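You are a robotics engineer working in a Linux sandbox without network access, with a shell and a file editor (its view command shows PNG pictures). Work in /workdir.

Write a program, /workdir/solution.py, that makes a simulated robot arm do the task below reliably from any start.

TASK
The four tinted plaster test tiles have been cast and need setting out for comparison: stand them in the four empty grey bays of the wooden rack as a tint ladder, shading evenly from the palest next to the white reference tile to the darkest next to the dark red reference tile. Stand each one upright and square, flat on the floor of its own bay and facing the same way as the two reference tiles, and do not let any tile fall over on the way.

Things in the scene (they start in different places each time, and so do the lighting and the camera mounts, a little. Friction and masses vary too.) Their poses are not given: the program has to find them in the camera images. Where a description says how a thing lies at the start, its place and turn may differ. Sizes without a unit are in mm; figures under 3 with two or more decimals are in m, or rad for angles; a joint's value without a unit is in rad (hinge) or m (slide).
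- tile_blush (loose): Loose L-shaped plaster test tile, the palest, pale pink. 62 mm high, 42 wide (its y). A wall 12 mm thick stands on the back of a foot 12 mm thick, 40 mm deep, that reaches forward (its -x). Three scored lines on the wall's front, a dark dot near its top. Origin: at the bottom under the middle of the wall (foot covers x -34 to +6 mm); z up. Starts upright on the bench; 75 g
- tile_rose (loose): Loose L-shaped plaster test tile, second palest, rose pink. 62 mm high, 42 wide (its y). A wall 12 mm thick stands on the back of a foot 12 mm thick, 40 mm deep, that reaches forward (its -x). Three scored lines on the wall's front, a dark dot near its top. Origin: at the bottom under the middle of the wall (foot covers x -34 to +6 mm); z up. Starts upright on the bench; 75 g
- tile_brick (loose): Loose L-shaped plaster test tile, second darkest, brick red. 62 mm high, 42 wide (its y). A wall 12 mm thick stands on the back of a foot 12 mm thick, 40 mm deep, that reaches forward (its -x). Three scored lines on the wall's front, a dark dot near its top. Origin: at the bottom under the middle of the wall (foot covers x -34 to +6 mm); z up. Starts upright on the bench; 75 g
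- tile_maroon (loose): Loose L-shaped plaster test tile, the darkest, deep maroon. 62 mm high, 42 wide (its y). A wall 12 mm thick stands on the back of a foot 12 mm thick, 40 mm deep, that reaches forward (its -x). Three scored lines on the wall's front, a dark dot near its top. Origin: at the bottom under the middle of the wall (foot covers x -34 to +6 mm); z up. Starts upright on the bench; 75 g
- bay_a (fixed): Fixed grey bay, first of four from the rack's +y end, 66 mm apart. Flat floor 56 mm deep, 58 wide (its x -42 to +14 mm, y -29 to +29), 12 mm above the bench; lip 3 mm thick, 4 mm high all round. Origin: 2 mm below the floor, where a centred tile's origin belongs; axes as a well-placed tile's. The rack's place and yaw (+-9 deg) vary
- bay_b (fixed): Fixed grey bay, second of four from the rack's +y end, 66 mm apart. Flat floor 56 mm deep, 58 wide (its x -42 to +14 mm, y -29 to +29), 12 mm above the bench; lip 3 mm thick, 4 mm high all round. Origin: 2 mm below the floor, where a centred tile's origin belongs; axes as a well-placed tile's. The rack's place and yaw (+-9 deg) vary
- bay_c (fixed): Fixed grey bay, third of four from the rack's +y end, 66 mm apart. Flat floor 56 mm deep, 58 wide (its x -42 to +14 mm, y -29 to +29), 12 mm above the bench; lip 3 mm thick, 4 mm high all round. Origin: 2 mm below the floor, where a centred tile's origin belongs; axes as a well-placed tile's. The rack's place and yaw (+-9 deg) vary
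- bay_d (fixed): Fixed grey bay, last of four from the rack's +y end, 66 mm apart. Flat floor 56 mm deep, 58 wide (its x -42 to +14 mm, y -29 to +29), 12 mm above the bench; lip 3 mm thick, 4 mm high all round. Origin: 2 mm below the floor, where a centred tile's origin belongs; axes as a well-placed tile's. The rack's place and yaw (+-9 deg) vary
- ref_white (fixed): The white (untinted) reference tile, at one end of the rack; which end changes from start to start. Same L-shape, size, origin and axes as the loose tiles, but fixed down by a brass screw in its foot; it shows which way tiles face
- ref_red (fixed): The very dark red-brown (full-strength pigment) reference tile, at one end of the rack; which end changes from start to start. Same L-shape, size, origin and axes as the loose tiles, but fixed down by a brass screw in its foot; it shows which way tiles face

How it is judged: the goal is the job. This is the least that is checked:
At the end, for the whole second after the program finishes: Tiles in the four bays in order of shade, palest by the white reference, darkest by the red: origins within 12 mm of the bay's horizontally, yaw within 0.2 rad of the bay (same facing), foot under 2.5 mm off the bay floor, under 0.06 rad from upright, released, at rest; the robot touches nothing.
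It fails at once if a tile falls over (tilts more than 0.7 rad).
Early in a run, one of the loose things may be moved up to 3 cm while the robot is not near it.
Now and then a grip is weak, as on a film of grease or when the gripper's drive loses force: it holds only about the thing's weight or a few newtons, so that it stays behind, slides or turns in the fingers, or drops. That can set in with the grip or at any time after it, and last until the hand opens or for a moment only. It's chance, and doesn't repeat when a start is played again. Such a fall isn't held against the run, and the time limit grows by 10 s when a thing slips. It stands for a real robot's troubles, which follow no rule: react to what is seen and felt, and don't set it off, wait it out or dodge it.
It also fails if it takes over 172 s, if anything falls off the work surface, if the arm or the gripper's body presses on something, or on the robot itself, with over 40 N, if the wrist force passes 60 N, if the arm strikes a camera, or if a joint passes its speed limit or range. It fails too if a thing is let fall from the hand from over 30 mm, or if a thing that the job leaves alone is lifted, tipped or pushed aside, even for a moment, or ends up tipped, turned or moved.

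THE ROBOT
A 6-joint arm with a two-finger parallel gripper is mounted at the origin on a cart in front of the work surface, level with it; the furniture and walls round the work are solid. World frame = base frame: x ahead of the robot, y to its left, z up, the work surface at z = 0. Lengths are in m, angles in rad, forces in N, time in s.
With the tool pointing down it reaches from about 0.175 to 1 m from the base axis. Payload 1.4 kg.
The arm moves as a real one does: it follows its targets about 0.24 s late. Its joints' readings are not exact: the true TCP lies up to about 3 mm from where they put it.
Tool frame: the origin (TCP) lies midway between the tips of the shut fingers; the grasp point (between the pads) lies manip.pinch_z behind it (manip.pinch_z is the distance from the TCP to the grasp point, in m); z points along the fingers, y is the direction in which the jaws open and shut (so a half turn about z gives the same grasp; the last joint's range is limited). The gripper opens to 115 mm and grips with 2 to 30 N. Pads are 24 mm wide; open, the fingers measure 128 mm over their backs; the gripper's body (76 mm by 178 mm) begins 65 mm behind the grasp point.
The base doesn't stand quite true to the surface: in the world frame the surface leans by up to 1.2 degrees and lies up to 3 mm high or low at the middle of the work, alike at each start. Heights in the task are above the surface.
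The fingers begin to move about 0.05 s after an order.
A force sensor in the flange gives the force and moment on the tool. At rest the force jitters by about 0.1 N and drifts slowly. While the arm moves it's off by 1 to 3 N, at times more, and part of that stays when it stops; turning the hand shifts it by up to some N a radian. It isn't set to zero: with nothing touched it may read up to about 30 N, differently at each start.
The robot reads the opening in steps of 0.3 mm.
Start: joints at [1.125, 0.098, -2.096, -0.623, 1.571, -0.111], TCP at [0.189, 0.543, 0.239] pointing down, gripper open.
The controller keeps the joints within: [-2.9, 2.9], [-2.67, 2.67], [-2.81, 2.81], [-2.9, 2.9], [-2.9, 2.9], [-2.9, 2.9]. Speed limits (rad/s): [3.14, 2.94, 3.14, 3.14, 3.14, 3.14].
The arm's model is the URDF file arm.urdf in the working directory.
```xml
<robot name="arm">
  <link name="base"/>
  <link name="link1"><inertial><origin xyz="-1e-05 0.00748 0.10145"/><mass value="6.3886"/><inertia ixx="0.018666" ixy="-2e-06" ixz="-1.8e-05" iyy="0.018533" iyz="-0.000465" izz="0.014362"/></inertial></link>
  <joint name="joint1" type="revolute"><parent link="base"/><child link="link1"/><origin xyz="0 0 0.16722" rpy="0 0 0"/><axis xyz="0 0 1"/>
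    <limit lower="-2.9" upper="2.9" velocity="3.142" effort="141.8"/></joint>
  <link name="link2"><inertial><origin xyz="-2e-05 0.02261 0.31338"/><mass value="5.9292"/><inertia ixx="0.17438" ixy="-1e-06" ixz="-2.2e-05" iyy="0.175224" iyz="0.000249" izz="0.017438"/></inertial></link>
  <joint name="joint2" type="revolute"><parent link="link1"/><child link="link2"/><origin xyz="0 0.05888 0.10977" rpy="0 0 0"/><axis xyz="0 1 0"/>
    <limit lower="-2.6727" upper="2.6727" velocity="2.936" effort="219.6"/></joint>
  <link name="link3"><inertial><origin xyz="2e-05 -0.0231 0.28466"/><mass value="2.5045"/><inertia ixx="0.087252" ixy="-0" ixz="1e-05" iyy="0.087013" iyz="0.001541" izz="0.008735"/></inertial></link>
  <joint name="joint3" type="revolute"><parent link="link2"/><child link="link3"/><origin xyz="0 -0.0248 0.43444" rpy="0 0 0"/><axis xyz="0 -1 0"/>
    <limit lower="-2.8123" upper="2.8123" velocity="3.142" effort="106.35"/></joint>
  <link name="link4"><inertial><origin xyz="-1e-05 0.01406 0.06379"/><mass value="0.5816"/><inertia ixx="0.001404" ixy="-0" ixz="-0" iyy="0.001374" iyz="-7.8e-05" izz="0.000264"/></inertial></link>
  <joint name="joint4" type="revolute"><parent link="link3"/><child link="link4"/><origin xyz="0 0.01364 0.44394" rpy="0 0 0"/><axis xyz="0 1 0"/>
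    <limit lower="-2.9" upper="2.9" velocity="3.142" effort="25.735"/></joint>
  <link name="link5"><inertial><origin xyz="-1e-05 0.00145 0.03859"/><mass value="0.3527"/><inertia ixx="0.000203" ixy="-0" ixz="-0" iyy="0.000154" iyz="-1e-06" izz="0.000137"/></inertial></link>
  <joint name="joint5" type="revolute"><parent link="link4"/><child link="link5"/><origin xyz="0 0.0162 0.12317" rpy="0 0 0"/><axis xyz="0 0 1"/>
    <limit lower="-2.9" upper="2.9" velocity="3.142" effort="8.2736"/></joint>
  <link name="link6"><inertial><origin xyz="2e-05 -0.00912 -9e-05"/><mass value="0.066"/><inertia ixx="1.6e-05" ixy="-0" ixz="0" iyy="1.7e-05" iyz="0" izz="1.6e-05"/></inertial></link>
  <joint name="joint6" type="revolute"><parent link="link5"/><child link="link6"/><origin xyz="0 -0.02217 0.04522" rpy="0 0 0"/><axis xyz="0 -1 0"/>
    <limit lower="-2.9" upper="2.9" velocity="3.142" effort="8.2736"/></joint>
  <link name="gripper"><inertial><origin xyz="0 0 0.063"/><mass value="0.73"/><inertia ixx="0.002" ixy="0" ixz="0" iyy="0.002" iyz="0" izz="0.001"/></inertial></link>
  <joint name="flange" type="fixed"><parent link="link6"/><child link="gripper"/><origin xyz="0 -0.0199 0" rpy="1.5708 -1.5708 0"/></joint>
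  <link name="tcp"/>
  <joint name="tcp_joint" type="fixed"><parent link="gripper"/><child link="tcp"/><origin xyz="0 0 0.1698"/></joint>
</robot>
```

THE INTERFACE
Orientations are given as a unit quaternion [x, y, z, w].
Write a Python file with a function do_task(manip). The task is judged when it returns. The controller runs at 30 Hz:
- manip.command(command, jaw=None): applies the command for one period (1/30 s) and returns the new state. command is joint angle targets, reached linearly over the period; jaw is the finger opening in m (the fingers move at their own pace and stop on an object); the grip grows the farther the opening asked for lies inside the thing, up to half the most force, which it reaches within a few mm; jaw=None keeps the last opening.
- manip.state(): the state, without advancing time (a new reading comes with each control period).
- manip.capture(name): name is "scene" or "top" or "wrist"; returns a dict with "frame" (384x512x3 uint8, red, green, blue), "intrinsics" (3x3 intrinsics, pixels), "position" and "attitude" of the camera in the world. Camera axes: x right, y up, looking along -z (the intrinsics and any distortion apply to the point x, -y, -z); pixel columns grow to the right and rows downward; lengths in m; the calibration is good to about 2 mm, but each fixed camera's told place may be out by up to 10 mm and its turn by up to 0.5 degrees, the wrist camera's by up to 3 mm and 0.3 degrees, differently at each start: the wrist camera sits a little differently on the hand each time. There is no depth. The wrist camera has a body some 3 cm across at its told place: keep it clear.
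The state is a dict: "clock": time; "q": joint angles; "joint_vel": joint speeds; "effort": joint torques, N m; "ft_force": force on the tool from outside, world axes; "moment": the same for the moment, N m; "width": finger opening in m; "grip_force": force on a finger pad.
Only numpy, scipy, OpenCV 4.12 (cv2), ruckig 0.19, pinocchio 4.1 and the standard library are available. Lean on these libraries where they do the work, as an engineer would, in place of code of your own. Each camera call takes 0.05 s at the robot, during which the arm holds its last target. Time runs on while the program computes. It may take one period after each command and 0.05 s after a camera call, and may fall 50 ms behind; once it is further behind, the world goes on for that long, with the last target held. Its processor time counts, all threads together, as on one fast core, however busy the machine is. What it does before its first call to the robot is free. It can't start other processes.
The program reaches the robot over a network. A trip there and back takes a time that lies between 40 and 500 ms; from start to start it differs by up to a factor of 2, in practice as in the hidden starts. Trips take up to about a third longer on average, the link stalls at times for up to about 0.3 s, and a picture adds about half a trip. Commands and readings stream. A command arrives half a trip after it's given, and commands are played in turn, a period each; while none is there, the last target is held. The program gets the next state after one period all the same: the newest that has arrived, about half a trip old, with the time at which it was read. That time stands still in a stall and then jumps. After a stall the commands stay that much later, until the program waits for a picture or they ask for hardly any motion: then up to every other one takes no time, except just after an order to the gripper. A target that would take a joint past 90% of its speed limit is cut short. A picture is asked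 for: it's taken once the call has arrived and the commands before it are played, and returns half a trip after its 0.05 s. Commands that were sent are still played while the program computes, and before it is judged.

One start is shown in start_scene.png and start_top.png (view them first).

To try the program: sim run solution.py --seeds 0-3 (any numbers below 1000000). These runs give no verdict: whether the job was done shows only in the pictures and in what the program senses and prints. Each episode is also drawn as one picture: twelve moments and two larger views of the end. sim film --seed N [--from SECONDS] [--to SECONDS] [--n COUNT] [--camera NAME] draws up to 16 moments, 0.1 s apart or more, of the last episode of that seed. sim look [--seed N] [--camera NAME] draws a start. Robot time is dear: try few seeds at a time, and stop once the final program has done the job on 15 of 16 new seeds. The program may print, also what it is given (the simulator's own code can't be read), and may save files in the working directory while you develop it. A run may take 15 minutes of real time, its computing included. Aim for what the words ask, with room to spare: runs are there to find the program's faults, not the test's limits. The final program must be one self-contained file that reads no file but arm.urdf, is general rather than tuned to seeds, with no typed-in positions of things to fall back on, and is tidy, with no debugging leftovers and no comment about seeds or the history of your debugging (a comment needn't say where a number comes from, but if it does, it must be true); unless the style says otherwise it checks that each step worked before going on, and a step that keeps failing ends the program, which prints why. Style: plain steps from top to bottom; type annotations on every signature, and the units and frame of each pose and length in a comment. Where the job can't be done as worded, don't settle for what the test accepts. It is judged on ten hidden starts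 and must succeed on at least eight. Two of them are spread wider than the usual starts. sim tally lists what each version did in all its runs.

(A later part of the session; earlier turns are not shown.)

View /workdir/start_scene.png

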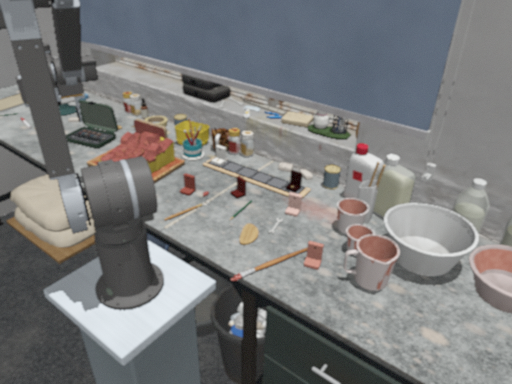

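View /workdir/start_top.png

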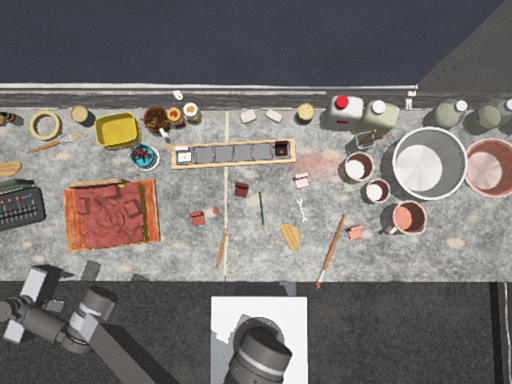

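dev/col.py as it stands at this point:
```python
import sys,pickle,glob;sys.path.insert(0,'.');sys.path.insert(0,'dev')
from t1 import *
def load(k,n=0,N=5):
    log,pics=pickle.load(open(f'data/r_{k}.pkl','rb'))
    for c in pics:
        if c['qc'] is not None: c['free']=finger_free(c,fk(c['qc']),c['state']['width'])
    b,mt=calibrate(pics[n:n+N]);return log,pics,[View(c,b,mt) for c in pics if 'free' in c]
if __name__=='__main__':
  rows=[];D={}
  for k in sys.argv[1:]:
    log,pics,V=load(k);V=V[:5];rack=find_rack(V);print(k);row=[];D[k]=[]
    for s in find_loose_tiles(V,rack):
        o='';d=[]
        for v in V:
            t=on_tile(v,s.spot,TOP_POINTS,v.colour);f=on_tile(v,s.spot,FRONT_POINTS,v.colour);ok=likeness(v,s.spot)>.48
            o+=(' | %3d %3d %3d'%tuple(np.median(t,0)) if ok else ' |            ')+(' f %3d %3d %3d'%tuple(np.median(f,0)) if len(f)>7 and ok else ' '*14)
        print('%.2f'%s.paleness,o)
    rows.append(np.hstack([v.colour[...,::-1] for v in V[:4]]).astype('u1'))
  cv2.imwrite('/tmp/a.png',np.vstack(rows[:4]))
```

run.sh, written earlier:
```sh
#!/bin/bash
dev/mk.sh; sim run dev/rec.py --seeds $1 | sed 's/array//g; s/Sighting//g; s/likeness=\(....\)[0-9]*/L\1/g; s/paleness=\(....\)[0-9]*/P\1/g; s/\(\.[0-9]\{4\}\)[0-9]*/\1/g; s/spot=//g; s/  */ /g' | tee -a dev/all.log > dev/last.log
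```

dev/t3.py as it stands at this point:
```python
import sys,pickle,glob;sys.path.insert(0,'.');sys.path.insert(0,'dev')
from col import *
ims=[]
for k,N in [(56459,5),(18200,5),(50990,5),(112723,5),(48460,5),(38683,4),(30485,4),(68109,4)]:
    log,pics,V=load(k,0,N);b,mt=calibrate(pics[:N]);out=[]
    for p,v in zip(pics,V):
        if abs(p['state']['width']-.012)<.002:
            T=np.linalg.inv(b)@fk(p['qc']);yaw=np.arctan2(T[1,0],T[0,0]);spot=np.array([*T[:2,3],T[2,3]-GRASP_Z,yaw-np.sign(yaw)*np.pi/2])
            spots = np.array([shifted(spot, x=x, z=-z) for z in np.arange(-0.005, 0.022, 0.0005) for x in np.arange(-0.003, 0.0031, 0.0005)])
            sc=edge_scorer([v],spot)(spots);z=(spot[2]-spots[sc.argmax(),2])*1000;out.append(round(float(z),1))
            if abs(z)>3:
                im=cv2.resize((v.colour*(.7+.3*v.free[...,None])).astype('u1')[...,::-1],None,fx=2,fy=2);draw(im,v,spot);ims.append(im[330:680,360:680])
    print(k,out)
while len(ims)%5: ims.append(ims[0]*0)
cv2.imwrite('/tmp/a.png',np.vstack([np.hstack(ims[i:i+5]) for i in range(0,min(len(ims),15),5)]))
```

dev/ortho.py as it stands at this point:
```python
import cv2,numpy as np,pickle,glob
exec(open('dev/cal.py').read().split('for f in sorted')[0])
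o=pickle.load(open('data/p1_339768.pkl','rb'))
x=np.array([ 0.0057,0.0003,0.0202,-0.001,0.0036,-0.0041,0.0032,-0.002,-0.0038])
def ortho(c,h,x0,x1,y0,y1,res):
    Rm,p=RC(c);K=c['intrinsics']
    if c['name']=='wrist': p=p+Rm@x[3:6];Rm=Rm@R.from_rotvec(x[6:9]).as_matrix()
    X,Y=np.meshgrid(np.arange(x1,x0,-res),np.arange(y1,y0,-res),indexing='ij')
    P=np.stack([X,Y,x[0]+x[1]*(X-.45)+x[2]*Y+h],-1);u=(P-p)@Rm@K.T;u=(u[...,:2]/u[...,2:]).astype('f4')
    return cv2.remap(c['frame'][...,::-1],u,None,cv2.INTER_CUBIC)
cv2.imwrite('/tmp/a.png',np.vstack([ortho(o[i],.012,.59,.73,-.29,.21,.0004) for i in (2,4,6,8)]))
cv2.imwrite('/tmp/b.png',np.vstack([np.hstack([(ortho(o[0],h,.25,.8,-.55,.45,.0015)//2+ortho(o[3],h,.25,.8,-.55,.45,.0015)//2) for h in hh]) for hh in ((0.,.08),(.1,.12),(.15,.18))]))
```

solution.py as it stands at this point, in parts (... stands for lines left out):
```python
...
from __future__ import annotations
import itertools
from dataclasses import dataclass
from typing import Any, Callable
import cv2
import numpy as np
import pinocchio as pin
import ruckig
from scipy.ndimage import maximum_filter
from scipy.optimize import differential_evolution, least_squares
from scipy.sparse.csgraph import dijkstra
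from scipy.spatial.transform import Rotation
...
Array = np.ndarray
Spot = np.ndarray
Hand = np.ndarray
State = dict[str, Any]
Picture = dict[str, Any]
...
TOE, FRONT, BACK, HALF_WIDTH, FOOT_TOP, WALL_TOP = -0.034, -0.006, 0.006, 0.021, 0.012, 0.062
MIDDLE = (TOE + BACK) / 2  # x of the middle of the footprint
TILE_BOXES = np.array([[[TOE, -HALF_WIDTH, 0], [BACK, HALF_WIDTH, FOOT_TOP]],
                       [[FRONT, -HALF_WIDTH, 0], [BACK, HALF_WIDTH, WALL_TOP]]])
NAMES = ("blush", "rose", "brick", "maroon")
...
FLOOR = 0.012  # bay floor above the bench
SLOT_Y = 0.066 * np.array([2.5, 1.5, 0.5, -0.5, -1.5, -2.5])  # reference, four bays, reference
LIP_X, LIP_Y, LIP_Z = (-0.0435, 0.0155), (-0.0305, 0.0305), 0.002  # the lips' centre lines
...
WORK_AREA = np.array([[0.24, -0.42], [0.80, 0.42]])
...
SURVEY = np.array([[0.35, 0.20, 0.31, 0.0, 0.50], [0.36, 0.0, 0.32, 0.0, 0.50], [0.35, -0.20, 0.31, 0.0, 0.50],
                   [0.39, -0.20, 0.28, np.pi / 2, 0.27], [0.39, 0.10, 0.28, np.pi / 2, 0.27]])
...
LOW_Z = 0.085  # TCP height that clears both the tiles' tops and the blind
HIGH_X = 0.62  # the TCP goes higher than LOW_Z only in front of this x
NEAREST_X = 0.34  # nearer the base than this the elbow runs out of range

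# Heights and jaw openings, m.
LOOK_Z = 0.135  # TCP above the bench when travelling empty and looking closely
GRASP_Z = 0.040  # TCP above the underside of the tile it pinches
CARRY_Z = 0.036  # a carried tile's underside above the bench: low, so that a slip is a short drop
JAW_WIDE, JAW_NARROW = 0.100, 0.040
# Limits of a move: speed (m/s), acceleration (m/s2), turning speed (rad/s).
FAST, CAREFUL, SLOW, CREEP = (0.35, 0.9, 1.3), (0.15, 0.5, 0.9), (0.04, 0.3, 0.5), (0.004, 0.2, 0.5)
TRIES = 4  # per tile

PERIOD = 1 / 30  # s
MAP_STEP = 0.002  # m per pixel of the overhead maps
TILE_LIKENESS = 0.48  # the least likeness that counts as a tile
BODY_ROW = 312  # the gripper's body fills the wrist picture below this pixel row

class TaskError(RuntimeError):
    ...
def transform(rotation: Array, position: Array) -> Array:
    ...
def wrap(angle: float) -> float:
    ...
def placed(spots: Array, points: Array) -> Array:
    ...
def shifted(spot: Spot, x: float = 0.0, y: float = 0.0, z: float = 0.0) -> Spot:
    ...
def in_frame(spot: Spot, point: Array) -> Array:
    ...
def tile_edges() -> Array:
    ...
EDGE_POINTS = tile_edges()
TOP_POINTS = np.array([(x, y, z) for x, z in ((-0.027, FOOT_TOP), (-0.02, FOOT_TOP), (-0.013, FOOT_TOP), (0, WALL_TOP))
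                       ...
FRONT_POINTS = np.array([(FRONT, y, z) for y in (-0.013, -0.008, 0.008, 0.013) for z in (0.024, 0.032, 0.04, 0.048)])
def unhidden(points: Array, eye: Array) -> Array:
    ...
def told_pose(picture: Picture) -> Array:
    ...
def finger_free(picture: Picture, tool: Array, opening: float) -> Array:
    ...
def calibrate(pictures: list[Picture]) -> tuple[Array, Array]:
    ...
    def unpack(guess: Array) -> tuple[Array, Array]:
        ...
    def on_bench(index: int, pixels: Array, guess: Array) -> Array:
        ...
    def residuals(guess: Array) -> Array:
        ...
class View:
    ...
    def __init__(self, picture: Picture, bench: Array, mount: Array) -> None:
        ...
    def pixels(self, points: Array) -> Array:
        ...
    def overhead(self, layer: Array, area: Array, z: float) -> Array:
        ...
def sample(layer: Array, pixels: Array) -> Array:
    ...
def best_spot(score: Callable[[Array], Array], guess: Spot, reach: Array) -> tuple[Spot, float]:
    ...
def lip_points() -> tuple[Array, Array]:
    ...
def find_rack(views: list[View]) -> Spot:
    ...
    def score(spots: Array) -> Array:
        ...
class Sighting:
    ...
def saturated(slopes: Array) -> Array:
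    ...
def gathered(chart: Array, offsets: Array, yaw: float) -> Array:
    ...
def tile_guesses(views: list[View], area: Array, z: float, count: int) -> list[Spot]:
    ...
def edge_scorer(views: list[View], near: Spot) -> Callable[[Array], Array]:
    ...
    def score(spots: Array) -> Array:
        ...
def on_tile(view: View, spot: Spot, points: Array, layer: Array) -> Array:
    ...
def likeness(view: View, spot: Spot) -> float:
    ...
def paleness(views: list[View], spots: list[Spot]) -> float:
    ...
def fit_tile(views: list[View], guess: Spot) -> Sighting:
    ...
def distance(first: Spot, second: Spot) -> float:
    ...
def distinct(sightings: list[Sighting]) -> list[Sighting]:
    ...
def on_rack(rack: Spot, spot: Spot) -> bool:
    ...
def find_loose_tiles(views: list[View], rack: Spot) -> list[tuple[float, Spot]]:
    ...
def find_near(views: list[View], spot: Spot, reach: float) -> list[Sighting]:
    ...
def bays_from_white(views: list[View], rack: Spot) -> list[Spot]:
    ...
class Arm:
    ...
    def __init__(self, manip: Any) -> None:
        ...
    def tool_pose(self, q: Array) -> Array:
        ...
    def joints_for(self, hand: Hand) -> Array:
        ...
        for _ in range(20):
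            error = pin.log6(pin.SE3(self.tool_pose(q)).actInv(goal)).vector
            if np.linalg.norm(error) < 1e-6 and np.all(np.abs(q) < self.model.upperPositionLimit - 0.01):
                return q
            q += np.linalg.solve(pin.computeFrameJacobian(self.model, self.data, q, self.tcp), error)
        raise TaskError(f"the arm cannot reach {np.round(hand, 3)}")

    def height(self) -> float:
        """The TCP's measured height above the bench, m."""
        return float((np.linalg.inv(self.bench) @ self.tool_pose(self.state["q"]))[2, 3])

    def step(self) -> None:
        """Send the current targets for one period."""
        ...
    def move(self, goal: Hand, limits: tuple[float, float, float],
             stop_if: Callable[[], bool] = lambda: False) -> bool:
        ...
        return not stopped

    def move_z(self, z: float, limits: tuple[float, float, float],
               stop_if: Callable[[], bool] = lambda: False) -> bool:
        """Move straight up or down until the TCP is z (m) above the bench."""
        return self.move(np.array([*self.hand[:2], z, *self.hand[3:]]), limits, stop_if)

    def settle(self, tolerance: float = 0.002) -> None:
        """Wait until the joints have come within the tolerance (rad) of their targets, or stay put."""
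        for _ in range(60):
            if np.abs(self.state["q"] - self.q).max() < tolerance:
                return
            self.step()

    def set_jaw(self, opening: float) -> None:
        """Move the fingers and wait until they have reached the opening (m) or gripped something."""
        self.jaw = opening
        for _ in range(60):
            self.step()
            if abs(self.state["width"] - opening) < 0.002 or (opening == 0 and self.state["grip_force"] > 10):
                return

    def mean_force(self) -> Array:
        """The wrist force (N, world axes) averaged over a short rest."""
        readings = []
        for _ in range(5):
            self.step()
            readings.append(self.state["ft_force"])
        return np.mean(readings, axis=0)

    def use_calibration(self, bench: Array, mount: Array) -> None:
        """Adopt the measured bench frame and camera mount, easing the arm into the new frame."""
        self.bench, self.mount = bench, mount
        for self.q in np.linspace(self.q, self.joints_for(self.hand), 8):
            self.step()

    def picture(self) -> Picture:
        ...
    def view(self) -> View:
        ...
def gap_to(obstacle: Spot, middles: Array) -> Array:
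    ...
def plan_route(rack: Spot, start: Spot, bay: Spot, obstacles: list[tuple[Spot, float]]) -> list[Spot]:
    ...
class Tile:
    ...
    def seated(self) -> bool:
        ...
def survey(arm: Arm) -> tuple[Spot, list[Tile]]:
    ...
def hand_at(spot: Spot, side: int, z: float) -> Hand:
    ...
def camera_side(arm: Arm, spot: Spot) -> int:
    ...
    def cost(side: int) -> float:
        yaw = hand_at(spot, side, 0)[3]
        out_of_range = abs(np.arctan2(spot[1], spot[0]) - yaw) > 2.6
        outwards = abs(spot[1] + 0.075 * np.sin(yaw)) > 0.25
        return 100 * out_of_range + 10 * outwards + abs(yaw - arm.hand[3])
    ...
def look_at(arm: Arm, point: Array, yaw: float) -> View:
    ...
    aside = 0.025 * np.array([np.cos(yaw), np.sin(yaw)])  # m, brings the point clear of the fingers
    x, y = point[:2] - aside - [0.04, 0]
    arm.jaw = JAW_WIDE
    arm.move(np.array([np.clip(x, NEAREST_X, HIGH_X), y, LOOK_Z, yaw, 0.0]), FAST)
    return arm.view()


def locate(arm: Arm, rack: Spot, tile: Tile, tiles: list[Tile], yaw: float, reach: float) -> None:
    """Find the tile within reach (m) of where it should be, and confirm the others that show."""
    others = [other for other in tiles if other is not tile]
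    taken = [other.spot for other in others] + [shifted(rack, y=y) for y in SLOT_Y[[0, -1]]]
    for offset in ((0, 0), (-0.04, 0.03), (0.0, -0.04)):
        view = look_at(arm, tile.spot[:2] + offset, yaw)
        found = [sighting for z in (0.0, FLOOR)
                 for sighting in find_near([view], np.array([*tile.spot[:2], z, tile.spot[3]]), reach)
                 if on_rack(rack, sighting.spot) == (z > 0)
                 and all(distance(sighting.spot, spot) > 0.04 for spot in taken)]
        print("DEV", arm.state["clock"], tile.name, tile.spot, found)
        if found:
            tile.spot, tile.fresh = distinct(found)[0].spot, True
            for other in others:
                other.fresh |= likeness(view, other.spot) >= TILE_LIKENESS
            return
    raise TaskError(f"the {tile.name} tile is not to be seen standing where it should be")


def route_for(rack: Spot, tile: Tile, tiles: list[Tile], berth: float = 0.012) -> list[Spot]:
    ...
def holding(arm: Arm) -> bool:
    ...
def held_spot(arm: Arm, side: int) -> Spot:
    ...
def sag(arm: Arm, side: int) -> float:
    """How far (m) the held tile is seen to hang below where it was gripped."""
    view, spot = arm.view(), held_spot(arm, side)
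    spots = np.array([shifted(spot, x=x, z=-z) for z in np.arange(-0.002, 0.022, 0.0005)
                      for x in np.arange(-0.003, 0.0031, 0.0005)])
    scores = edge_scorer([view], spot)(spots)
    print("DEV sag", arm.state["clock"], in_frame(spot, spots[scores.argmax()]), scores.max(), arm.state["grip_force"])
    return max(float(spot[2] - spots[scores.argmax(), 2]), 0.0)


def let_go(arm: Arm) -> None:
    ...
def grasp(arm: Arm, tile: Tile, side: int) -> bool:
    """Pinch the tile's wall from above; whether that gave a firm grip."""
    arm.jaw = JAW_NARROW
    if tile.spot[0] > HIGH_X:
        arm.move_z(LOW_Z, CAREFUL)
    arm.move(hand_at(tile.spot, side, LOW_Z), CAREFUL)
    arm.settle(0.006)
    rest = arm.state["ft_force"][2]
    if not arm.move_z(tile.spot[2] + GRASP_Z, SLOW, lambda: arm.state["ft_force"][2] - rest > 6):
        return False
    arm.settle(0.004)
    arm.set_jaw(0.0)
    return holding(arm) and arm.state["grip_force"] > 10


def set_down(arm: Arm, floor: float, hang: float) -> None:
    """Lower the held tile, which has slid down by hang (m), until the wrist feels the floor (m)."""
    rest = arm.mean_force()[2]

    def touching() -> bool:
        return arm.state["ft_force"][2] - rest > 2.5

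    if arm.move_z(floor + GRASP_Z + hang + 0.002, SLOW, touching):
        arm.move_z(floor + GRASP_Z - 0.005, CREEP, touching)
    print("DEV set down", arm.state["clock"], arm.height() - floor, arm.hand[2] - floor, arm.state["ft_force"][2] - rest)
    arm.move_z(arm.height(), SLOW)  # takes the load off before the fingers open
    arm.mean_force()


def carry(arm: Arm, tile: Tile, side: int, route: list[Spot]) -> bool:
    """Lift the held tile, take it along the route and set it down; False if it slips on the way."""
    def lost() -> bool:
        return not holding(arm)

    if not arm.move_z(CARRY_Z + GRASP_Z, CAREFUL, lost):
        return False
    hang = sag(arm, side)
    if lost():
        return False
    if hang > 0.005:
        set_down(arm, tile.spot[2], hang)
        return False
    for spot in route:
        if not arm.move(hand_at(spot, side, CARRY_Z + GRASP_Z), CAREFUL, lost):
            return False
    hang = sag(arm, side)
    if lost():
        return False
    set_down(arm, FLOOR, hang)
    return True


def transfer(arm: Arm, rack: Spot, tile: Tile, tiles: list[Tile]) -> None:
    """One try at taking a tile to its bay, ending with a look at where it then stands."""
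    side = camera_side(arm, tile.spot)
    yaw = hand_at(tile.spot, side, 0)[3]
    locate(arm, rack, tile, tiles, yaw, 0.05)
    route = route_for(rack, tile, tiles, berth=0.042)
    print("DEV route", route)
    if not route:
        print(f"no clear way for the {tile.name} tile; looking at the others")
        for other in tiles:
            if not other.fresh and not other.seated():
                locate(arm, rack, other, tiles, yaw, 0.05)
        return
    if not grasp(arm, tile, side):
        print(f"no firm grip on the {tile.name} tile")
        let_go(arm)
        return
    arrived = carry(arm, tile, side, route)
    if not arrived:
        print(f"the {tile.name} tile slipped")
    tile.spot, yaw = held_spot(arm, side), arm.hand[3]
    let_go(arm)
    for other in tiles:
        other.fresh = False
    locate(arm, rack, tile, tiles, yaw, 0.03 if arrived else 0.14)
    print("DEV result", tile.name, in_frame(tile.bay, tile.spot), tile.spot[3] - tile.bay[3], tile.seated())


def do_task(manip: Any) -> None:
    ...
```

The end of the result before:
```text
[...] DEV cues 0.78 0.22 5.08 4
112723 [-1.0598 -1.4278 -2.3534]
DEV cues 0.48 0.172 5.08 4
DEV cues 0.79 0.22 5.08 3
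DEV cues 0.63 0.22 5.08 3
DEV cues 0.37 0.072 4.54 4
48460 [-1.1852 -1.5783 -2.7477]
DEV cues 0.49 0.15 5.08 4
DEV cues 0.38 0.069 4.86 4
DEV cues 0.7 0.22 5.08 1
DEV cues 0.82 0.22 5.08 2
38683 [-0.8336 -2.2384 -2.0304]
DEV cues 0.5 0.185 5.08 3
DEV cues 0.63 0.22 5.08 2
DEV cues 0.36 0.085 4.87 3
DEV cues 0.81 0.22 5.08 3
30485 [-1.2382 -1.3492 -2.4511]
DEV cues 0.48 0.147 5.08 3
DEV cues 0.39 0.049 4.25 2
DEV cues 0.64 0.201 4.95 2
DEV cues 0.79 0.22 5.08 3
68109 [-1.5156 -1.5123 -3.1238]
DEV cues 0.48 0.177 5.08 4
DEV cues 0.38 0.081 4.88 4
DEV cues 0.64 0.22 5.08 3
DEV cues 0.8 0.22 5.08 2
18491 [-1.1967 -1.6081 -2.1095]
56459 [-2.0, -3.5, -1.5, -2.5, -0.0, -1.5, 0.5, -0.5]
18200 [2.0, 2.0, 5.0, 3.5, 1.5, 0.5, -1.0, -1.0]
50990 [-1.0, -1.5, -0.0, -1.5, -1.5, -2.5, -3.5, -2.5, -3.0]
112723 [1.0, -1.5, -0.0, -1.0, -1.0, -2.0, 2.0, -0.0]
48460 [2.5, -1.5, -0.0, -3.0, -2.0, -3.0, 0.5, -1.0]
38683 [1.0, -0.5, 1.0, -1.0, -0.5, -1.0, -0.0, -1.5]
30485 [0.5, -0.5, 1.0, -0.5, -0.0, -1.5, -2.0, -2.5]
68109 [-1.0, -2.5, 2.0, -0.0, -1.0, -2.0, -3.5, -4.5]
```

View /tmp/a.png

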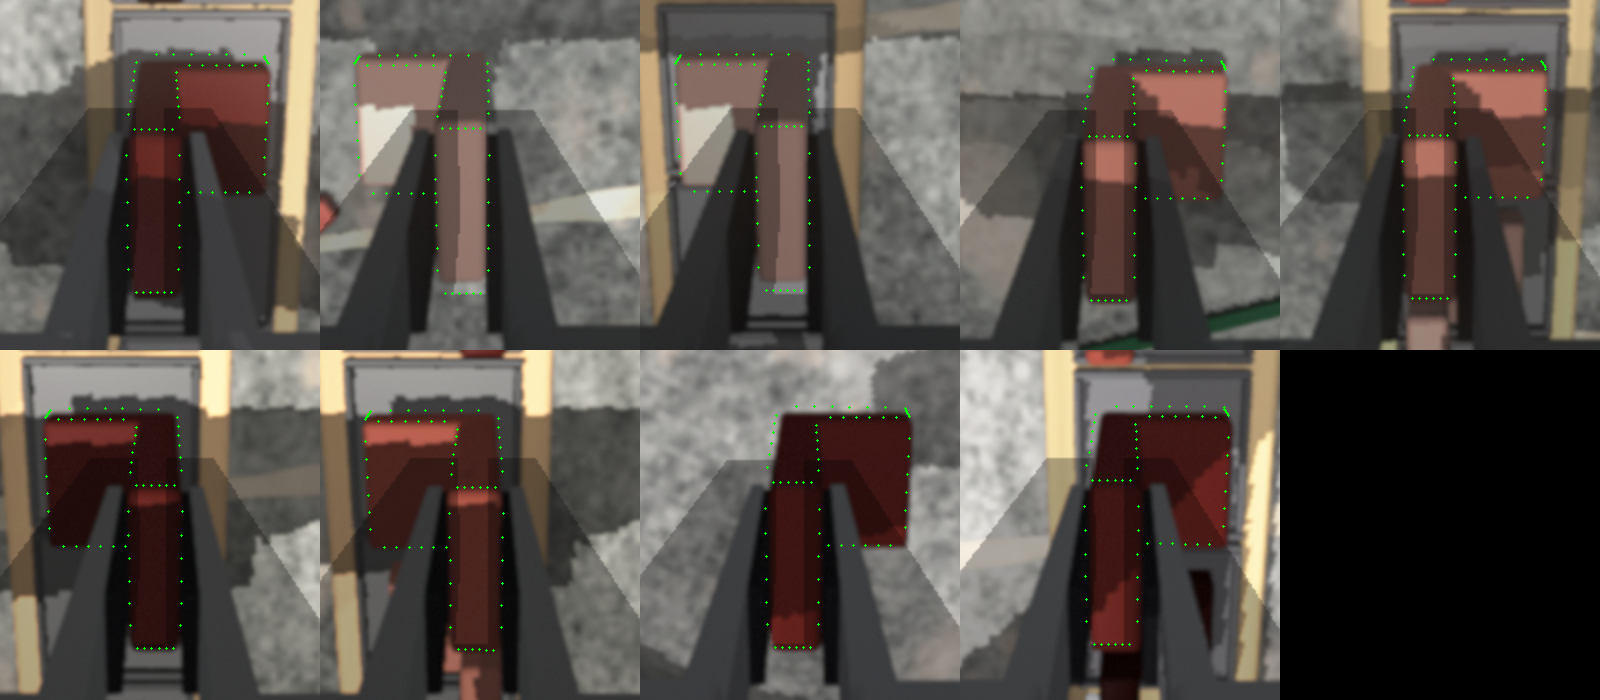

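```bash
cd /workdir; sed -i 's/            sc=edge_scorer/            v.free=np.ones_like(v.free);sc=edge_scorer/' dev/t3.py; python3 dev/t3.py
cat >> dev/t3.py <<'E'
E
sed 's/T\[2,3\]-GRASP_Z/T[2,3]-GRASP_Z+0.012/' dev/t3.py > dev/t4.py; python3 dev/t4.py
```

```text
56459 [-0.5, -3.0, -0.5, -1.0, 1.0, -1.0, 1.0, -0.5]
18200 [3.0, 2.5, 5.0, 3.5, 2.0, 1.0, -0.0, -1.0]
50990 [-0.0, -0.5, 0.5, -0.0, -0.5, -1.5, -1.5, -1.0, -1.5]
112723 [1.5, -1.0, 0.5, -0.5, -1.0, -2.0, 2.0, 0.5]
48460 [3.0, -0.0, 1.0, -1.5, -0.0, -1.0, 1.5, -0.0]
38683 [2.0, -0.0, 1.0, -0.5, -0.0, -1.0, 0.5, -1.5]
30485 [1.0, -0.5, 1.0, -0.5, 0.5, -1.0, -1.0, -2.0]
68109 [-0.5, -1.5, 2.0, -0.0, -0.0, -1.5, -1.5, -3.5]
56459 [11.5, 9.0, 11.5, 11.0, 13.0, 11.0, 13.0, 11.5]
18200 [15.0, 14.5, 17.0, 15.5, 14.0, 13.0, 12.0, 11.0]
50990 [12.0, 11.5, 12.5, 12.0, 11.5, 10.5, 10.5, 11.0, 10.5]
112723 [13.5, 11.0, 12.5, 11.5, 11.0, 10.0, 14.0, 12.5]
48460 [15.0, 12.0, 13.0, 10.5, 12.0, 11.0, 13.5, 12.0]
38683 [14.0, 12.0, 13.0, 11.5, 12.0, 11.0, 12.5, 10.5]
30485 [13.0, 11.5, 13.0, 11.5, 12.5, 11.0, 11.0, 10.0]
68109 [11.5, 10.5, 14.0, 12.0, 12.0, 10.5, 10.5, 8.5]
```

```bash
cd /workdir; python3 - <<'E'
s=open('solution.py').read()
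def rep(a,b,n=1):
    global s
    assert s.count(a)>=1,a
    s=s.replace(a,b)
def between(a,b,new):
    global s
    i=s.index(a);j=s.index(b,i);s=s[:i]+new+s[j:]
rep('''    view, spot = arm.view(), held_spot(arm, side)
''','''    view, spot = arm.view(), held_spot(arm, side)
    view.free[:] = 1  # the telling edges, those of the wall's top, lie between the pads
''')
rep("np.arange(-0.002, 0.022, 0.0005)","np.arange(-0.004, 0.022, 0.0005)")
between("    def height(self)","    def step",'''    def position(self) -> Array:
        """The TCP's measured position in the bench frame, m."""
        return (np.linalg.inv(self.bench) @ self.tool_pose(self.state["q"]))[:3, 3]

''')
rep("arm.height()","arm.position()[2]")
between("    def mean_force","    def use_calibration",'''    def rest(self) -> float:
        """Hold still for a moment and return the mean upward force on the tool, N."""
        readings = []
        for _ in range(6):
            self.step()
            readings.append(self.state["ft_force"][2])
        return float(np.mean(readings))

''')
rep("arm.mean_force()[2]","arm.rest()");rep("arm.mean_force()","arm.rest()")
rep("    def settle(self, tolerance: float = 0.002)","    def settle(self, tolerance: float)")
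rep('''(opening == 0 and self.state["grip_force"] > 10)''','''(opening == 0 and self.state["grip_force"] > FIRM)''')
rep('''holding(arm) and arm.state["grip_force"] > 10''','''holding(arm) and arm.state["grip_force"] > FIRM''')
rep("TRIES = 4  # per tile","FIRM = 10.0  # N on a pad, the least that counts as a firm grip\nTRIES = 5  # per tile")
rep("(0.15, 0.5, 0.9)","(0.13, 0.5, 0.9)")
rep('''abs(np.arctan2(spot[1], spot[0]) - yaw) > 2.6''','''abs(np.arctan2(spot[1], spot[0]) - 0.2 - yaw) > 2.55  # about the last joint's angle''')
between("def carry","def transfer",'''def carry(arm: Arm, tile: Tile, side: int, route: list[Spot]) -> bool:
    """Lift the held tile, take it along the route and set it down; False if it slips on the way."""
    def lost() -> bool:
        if holding(arm):
            tile.spot = np.array([*arm.position()[:2], *held_spot(arm, side)[2:]])
        return not holding(arm)

    floor = tile.spot[2]
    if not arm.move_z(CARRY_Z + GRASP_Z, CAREFUL, lost):
        return False
    hang = sag(arm, side)
    if lost():
        return False
    if hang > 0.008 or arm.state["grip_force"] < FIRM:
        set_down(arm, floor, hang)
        return False
    for spot in route:
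        if not arm.move(hand_at(spot, side, CARRY_Z + GRASP_Z), CAREFUL, lost):
            return False
    hang = sag(arm, side)
    if lost():
        return False
    set_down(arm, FLOOR, hang)
    return True


''')
rep("    tile.spot, yaw = held_spot(arm, side), arm.hand[3]\n","")
rep("locate(arm, rack, tile, tiles, yaw, 0.03 if arrived else 0.14)","locate(arm, rack, tile, tiles, side, 0.03 if arrived else 0.09)")
rep("    yaw = hand_at(tile.spot, side, 0)[3]\n","")
rep("locate(arm, rack, tile, tiles, yaw, 0.05)","locate(arm, rack, tile, tiles, side, 0.05)")
rep("locate(arm, rack, other, tiles, yaw, 0.05)","locate(arm, rack, other, tiles, camera_side(arm, other.spot), 0.05)")
rep("tiles: list[Tile], yaw: float, reach","tiles: list[Tile], side: int, reach")
rep("look_at(arm, tile.spot[:2] + offset, yaw)","look_at(arm, tile.spot[:2] + offset, hand_at(tile.spot, side, 0)[3])")
open('solution.py','w').write(s)
E
cat > dev/t5.py <<'E'
import sys;sys.path.insert(0,'.');sys.path.insert(0,'dev')
from col import *
log,pics,V=load(18491,0,4);ims=[]
for v in [V[2],V[3],V[-1]]:
    im=cv2.resize(v.colour.astype('u1')[...,::-1],None,fx=2,fy=2)
    for z,c in((0,(0,255,0)),(.128,(0,0,255))):
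      for y in (-.18,-.20,-.22,-.24):
        P=v.pixels(np.array([[.70,y,z],[.78,y,z]]))*2;cv2.line(im,tuple(np.int32(P[0])),tuple(np.int32(P[1])),c,1)
    ims.append(im)
o=pickle.load(open('data/p1_339768.pkl','rb'))
for c in o[2:6]: c['free']=finger_free(c,fk(c['state']['q']),.115)
v=View(o[3],*calibrate(o[2:6]));im=cv2.resize(v.colour.astype('u1')[...,::-1],None,fx=2,fy=2)
for z,c in((0,(0,255,0)),(.128,(0,0,255))):
      for y in (-.18,-.20,-.22,-.24):
        P=v.pixels(np.array([[.70,y,z],[.78,y,z]]))*2;cv2.line(im,tuple(np.int32(P[0])),tuple(np.int32(P[1])),c,1)
ims.append(im)
cv2.imwrite('/tmp/a.png',np.vstack([np.hstack(ims[:2]),np.hstack(ims[2:])]))
E
python3 dev/t5.py; dev/run.sh 13,19-25 || true; grep -v "DEV route\|DEV sag\|drawn\|cues\|DEV [0-9.]* [a-z]\|set down\|printed" dev/last.log
```

View /tmp/a.png

```text
seed 13: ran (87.56 s, 4.48 s of it while the program computed)
 peaks (forces smoothed over 0.04 s; joint_speed as a share of its limit): {'wrist_N': 13.12, 'joint_speed': 0.48}
 DEV 12.0583 [ 0.5418 0.0669 0.012 -0.0767] [(16.8288, ([ 0.4427, -0.1942, 0. , -0.1131])), (15.5220, ([0.4217, 0.1753, 0. , 0.5968])), (13.8655, ([ 0.4956, -0.2846, 0. , -0.1537])), (12.3487, ([ 0.4119, 0.261 , 0. , -0.2393]))]
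 DEV result brick [0.0017 0.0001 0. ] 0.0078 True
 DEV result blush [0.0019 0.0003 0. ] -0.0079 True
 DEV result rose [0.0018 0.0002 0. ] 0.0007 True
 DEV result maroon [ 0.0012 -0.0005 0. ] -0.0064 True
 all four tiles stand in their bays
 saved 24351
seed 19: ran (91.09 s, 4.64 s of it while the program computed)
 peaks (forces smoothed over 0.04 s; joint_speed as a share of its limit): {'wrist_N': 11.44, 'joint_speed': 0.54}
 DEV 13.075 [ 0.6399 0.0478 0.012 -0.1373] [(16.6392, ([ 0.4722, 0.0828, 0. , -0.2859])), (15.6273, ([ 0.4341, 0.1852, 0. , -0.2598])), (13.8770, ([ 0.3741, -0.1807, 0. , -0.3782])), (11.3098, ([ 0.5013, -0.1729, 0. , -0.4268]))]
 DEV result maroon [ 0.0018 -0. 0. ] 0.0040 True
 DEV result blush [ 0.0019 -0.0001 0. ] -0.0055 True
 DEV result rose [ 0.0009 -0.0002 0. ] -0.0252 True
 DEV result brick [0.002 0.0004 0. ] 0.0008 True
 all four tiles stand in their bays
 saved 38094
seed 20: ran (15.97 s, 3.04 s of it while the program computed)
 peaks (forces smoothed over 0.04 s; joint_speed as a share of its limit): {'wrist_N': 0.76, 'joint_speed': 0.4}
 DEV 12.4917 [ 0.638 0.1387 0.012 -0.0038] [(16.6733, ([0.407 , 0.1845, 0. , 0.2764])), (15.5496, ([ 0.4096, -0.1222, 0. , 0.3394])), (13.8764, ([0.5173, 0.2281, 0. , 0.0684])), (11.9124, ([ 0.3307, -0.3472, 0. , -0.3439]))]
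 stopped: cannot tell the white reference tile from the red one
 saved 96907
seed 21: ran (101.02 s, 5.99 s of it while the program computed)
 peaks (forces smoothed over 0.04 s; joint_speed as a share of its limit): {'wrist_N': 12.67, 'joint_speed': 0.54}
 DEV 12.7917 [ 0.5603 0.0004 0.012 -0.1293] [(16.6298, ([ 0.4571, 0.1117, 0. , -0.0147])), (15.6248, ([ 0.4356, -0.1876, 0. , -0.3026])), (13.7575, ([ 0.502 , 0.2424, 0. , -0.5821])), (11.8803, ([ 0.4562, -0.0449, 0. , -0.0089]))]
 no clear way for the brick tile; looking at the others
 DEV result brick [ 0.0013 -0.0002 0. ] -0.0036 True
 DEV result maroon [-0.0006 0.0001 0. ] -0.0276 True
 DEV result rose [ 0.0018 -0.0002 0. ] 0.0019 True
 DEV result blush [ 0.0017 -0.0003 0. ] -0.0284 True
 all four tiles stand in their bays
 saved 58197
seed 22: ran (99.16 s, 5.1 s of it while the program computed)
 peaks (forces smoothed over 0.04 s; joint_speed as a share of its limit): {'wrist_N': 11.8, 'joint_speed': 0.52}
 DEV 13.125 [0.6124 0.0871 0.012 0.0387] [(16.6728, ([ 0.4487, 0.0633, 0. , -0.2976])), (15.8128, ([ 0.3844, 0.2325, 0. , -0.0435])), (13.5618, ([ 0.503 , -0.1592, 0. , 0.3949])), (11.3150, ([ 0.4862, -0.0162, 0. , 0.4658]))]
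 DEV result brick [0.002 0.0002 0. ] 0.0224 True
 DEV result maroon [0.002 0.0005 0. ] 0.0132 True
 the blush tile slipped
 DEV result blush [-0.1626 0.0805 -0.012 ] -0.3981 False
 DEV result blush [ 0.002 -0.0007 0. ] 0.0199 True
 DEV result rose [ 0.0011 -0.0003 0. ] 0.0021 True
 all four tiles stand in their bays
 saved 36596
seed 23: ran (15.55 s, 3.17 s of it while the program computed)
 peaks (forces smoothed over 0.04 s; joint_speed as a share of its limit): {'wrist_N': 0.74, 'joint_speed': 0.4}
 DEV 12.1667 [ 0.6395 0.1359 0.012 -0.123 ] [(16.5073, ([ 0.5291, 0.0762, 0. , -0.1843])), (15.4811, ([ 0.5077, 0.1849, 0. , -0.3007])), (13.6262, ([ 0.5853, -0.2092, 0. , 0.2954])), (11.1786, ([ 0.476 , -0.0001, 0. , 0.3865]))]
 stopped: cannot tell the white reference tile from the red one
 saved 117213
seed 24: ran (89.84 s, 4.44 s of it while the program computed)
 peaks (forces smoothed over 0.04 s; joint_speed as a share of its limit): {'wrist_N': 11.91, 'joint_speed': 0.48}
 DEV 13.0667 [ 0.6641 0.0326 0.012 -0.0061] [(16.6069, ([ 0.5353, 0.0118, 0. , -0.0731])), (15.4979, ([ 0.4642, -0.1029, 0. , 0.1165])), (13.6744, ([ 0.4279, 0.1907, 0. , -0.2976])), (11.0404, ([ 0.557 , -0.0539, 0. , 0.2808]))]
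 DEV result maroon [0.0021 0.0005 0. ] -0.0001 True
 DEV result blush [0.0019 0.0001 0. ] -0.0113 True
 DEV result rose [0.0017 0.0001 0. ] 0.0118 True
 DEV result brick [ 0.0012 -0.0004 0. ] -0.0109 True
 all four tiles stand in their bays
 saved 14410
seed 25: ran (85.33 s, 3.1 s of it while the program computed)
 peaks (forces smoothed over 0.04 s; joint_speed as a share of its limit): {'wrist_N': 10.13, 'joint_speed': 0.54}
 DEV 12.125 [ 0.6666 -0.0195 0.012 -0.044 ] [(16.5448, ([ 0.554 , -0.0302, 0. , -0.193 ])), (15.4767, ([ 0.5087, -0.1518, 0. , -0.1115])), (13.1233, ([ 0.33 , -0.3425, 0. , -0.59 ])), (10.9687, ([ 0.3622, 0.2486, 0. , -0.0972]))]
 DEV result blush [ 0.0014 -0.0001 0. ] 0.0088 True
 DEV result rose [ 0.0015 -0.0001 0. ] 0.0104 True
 DEV result maroon [ 0.0016 -0.0008 0. ] -0.0058 True
 DEV result brick [ 0.0016 -0.0003 0. ] -0.0053 True
 all four tiles stand in their bays
 saved 9702
8 run
```

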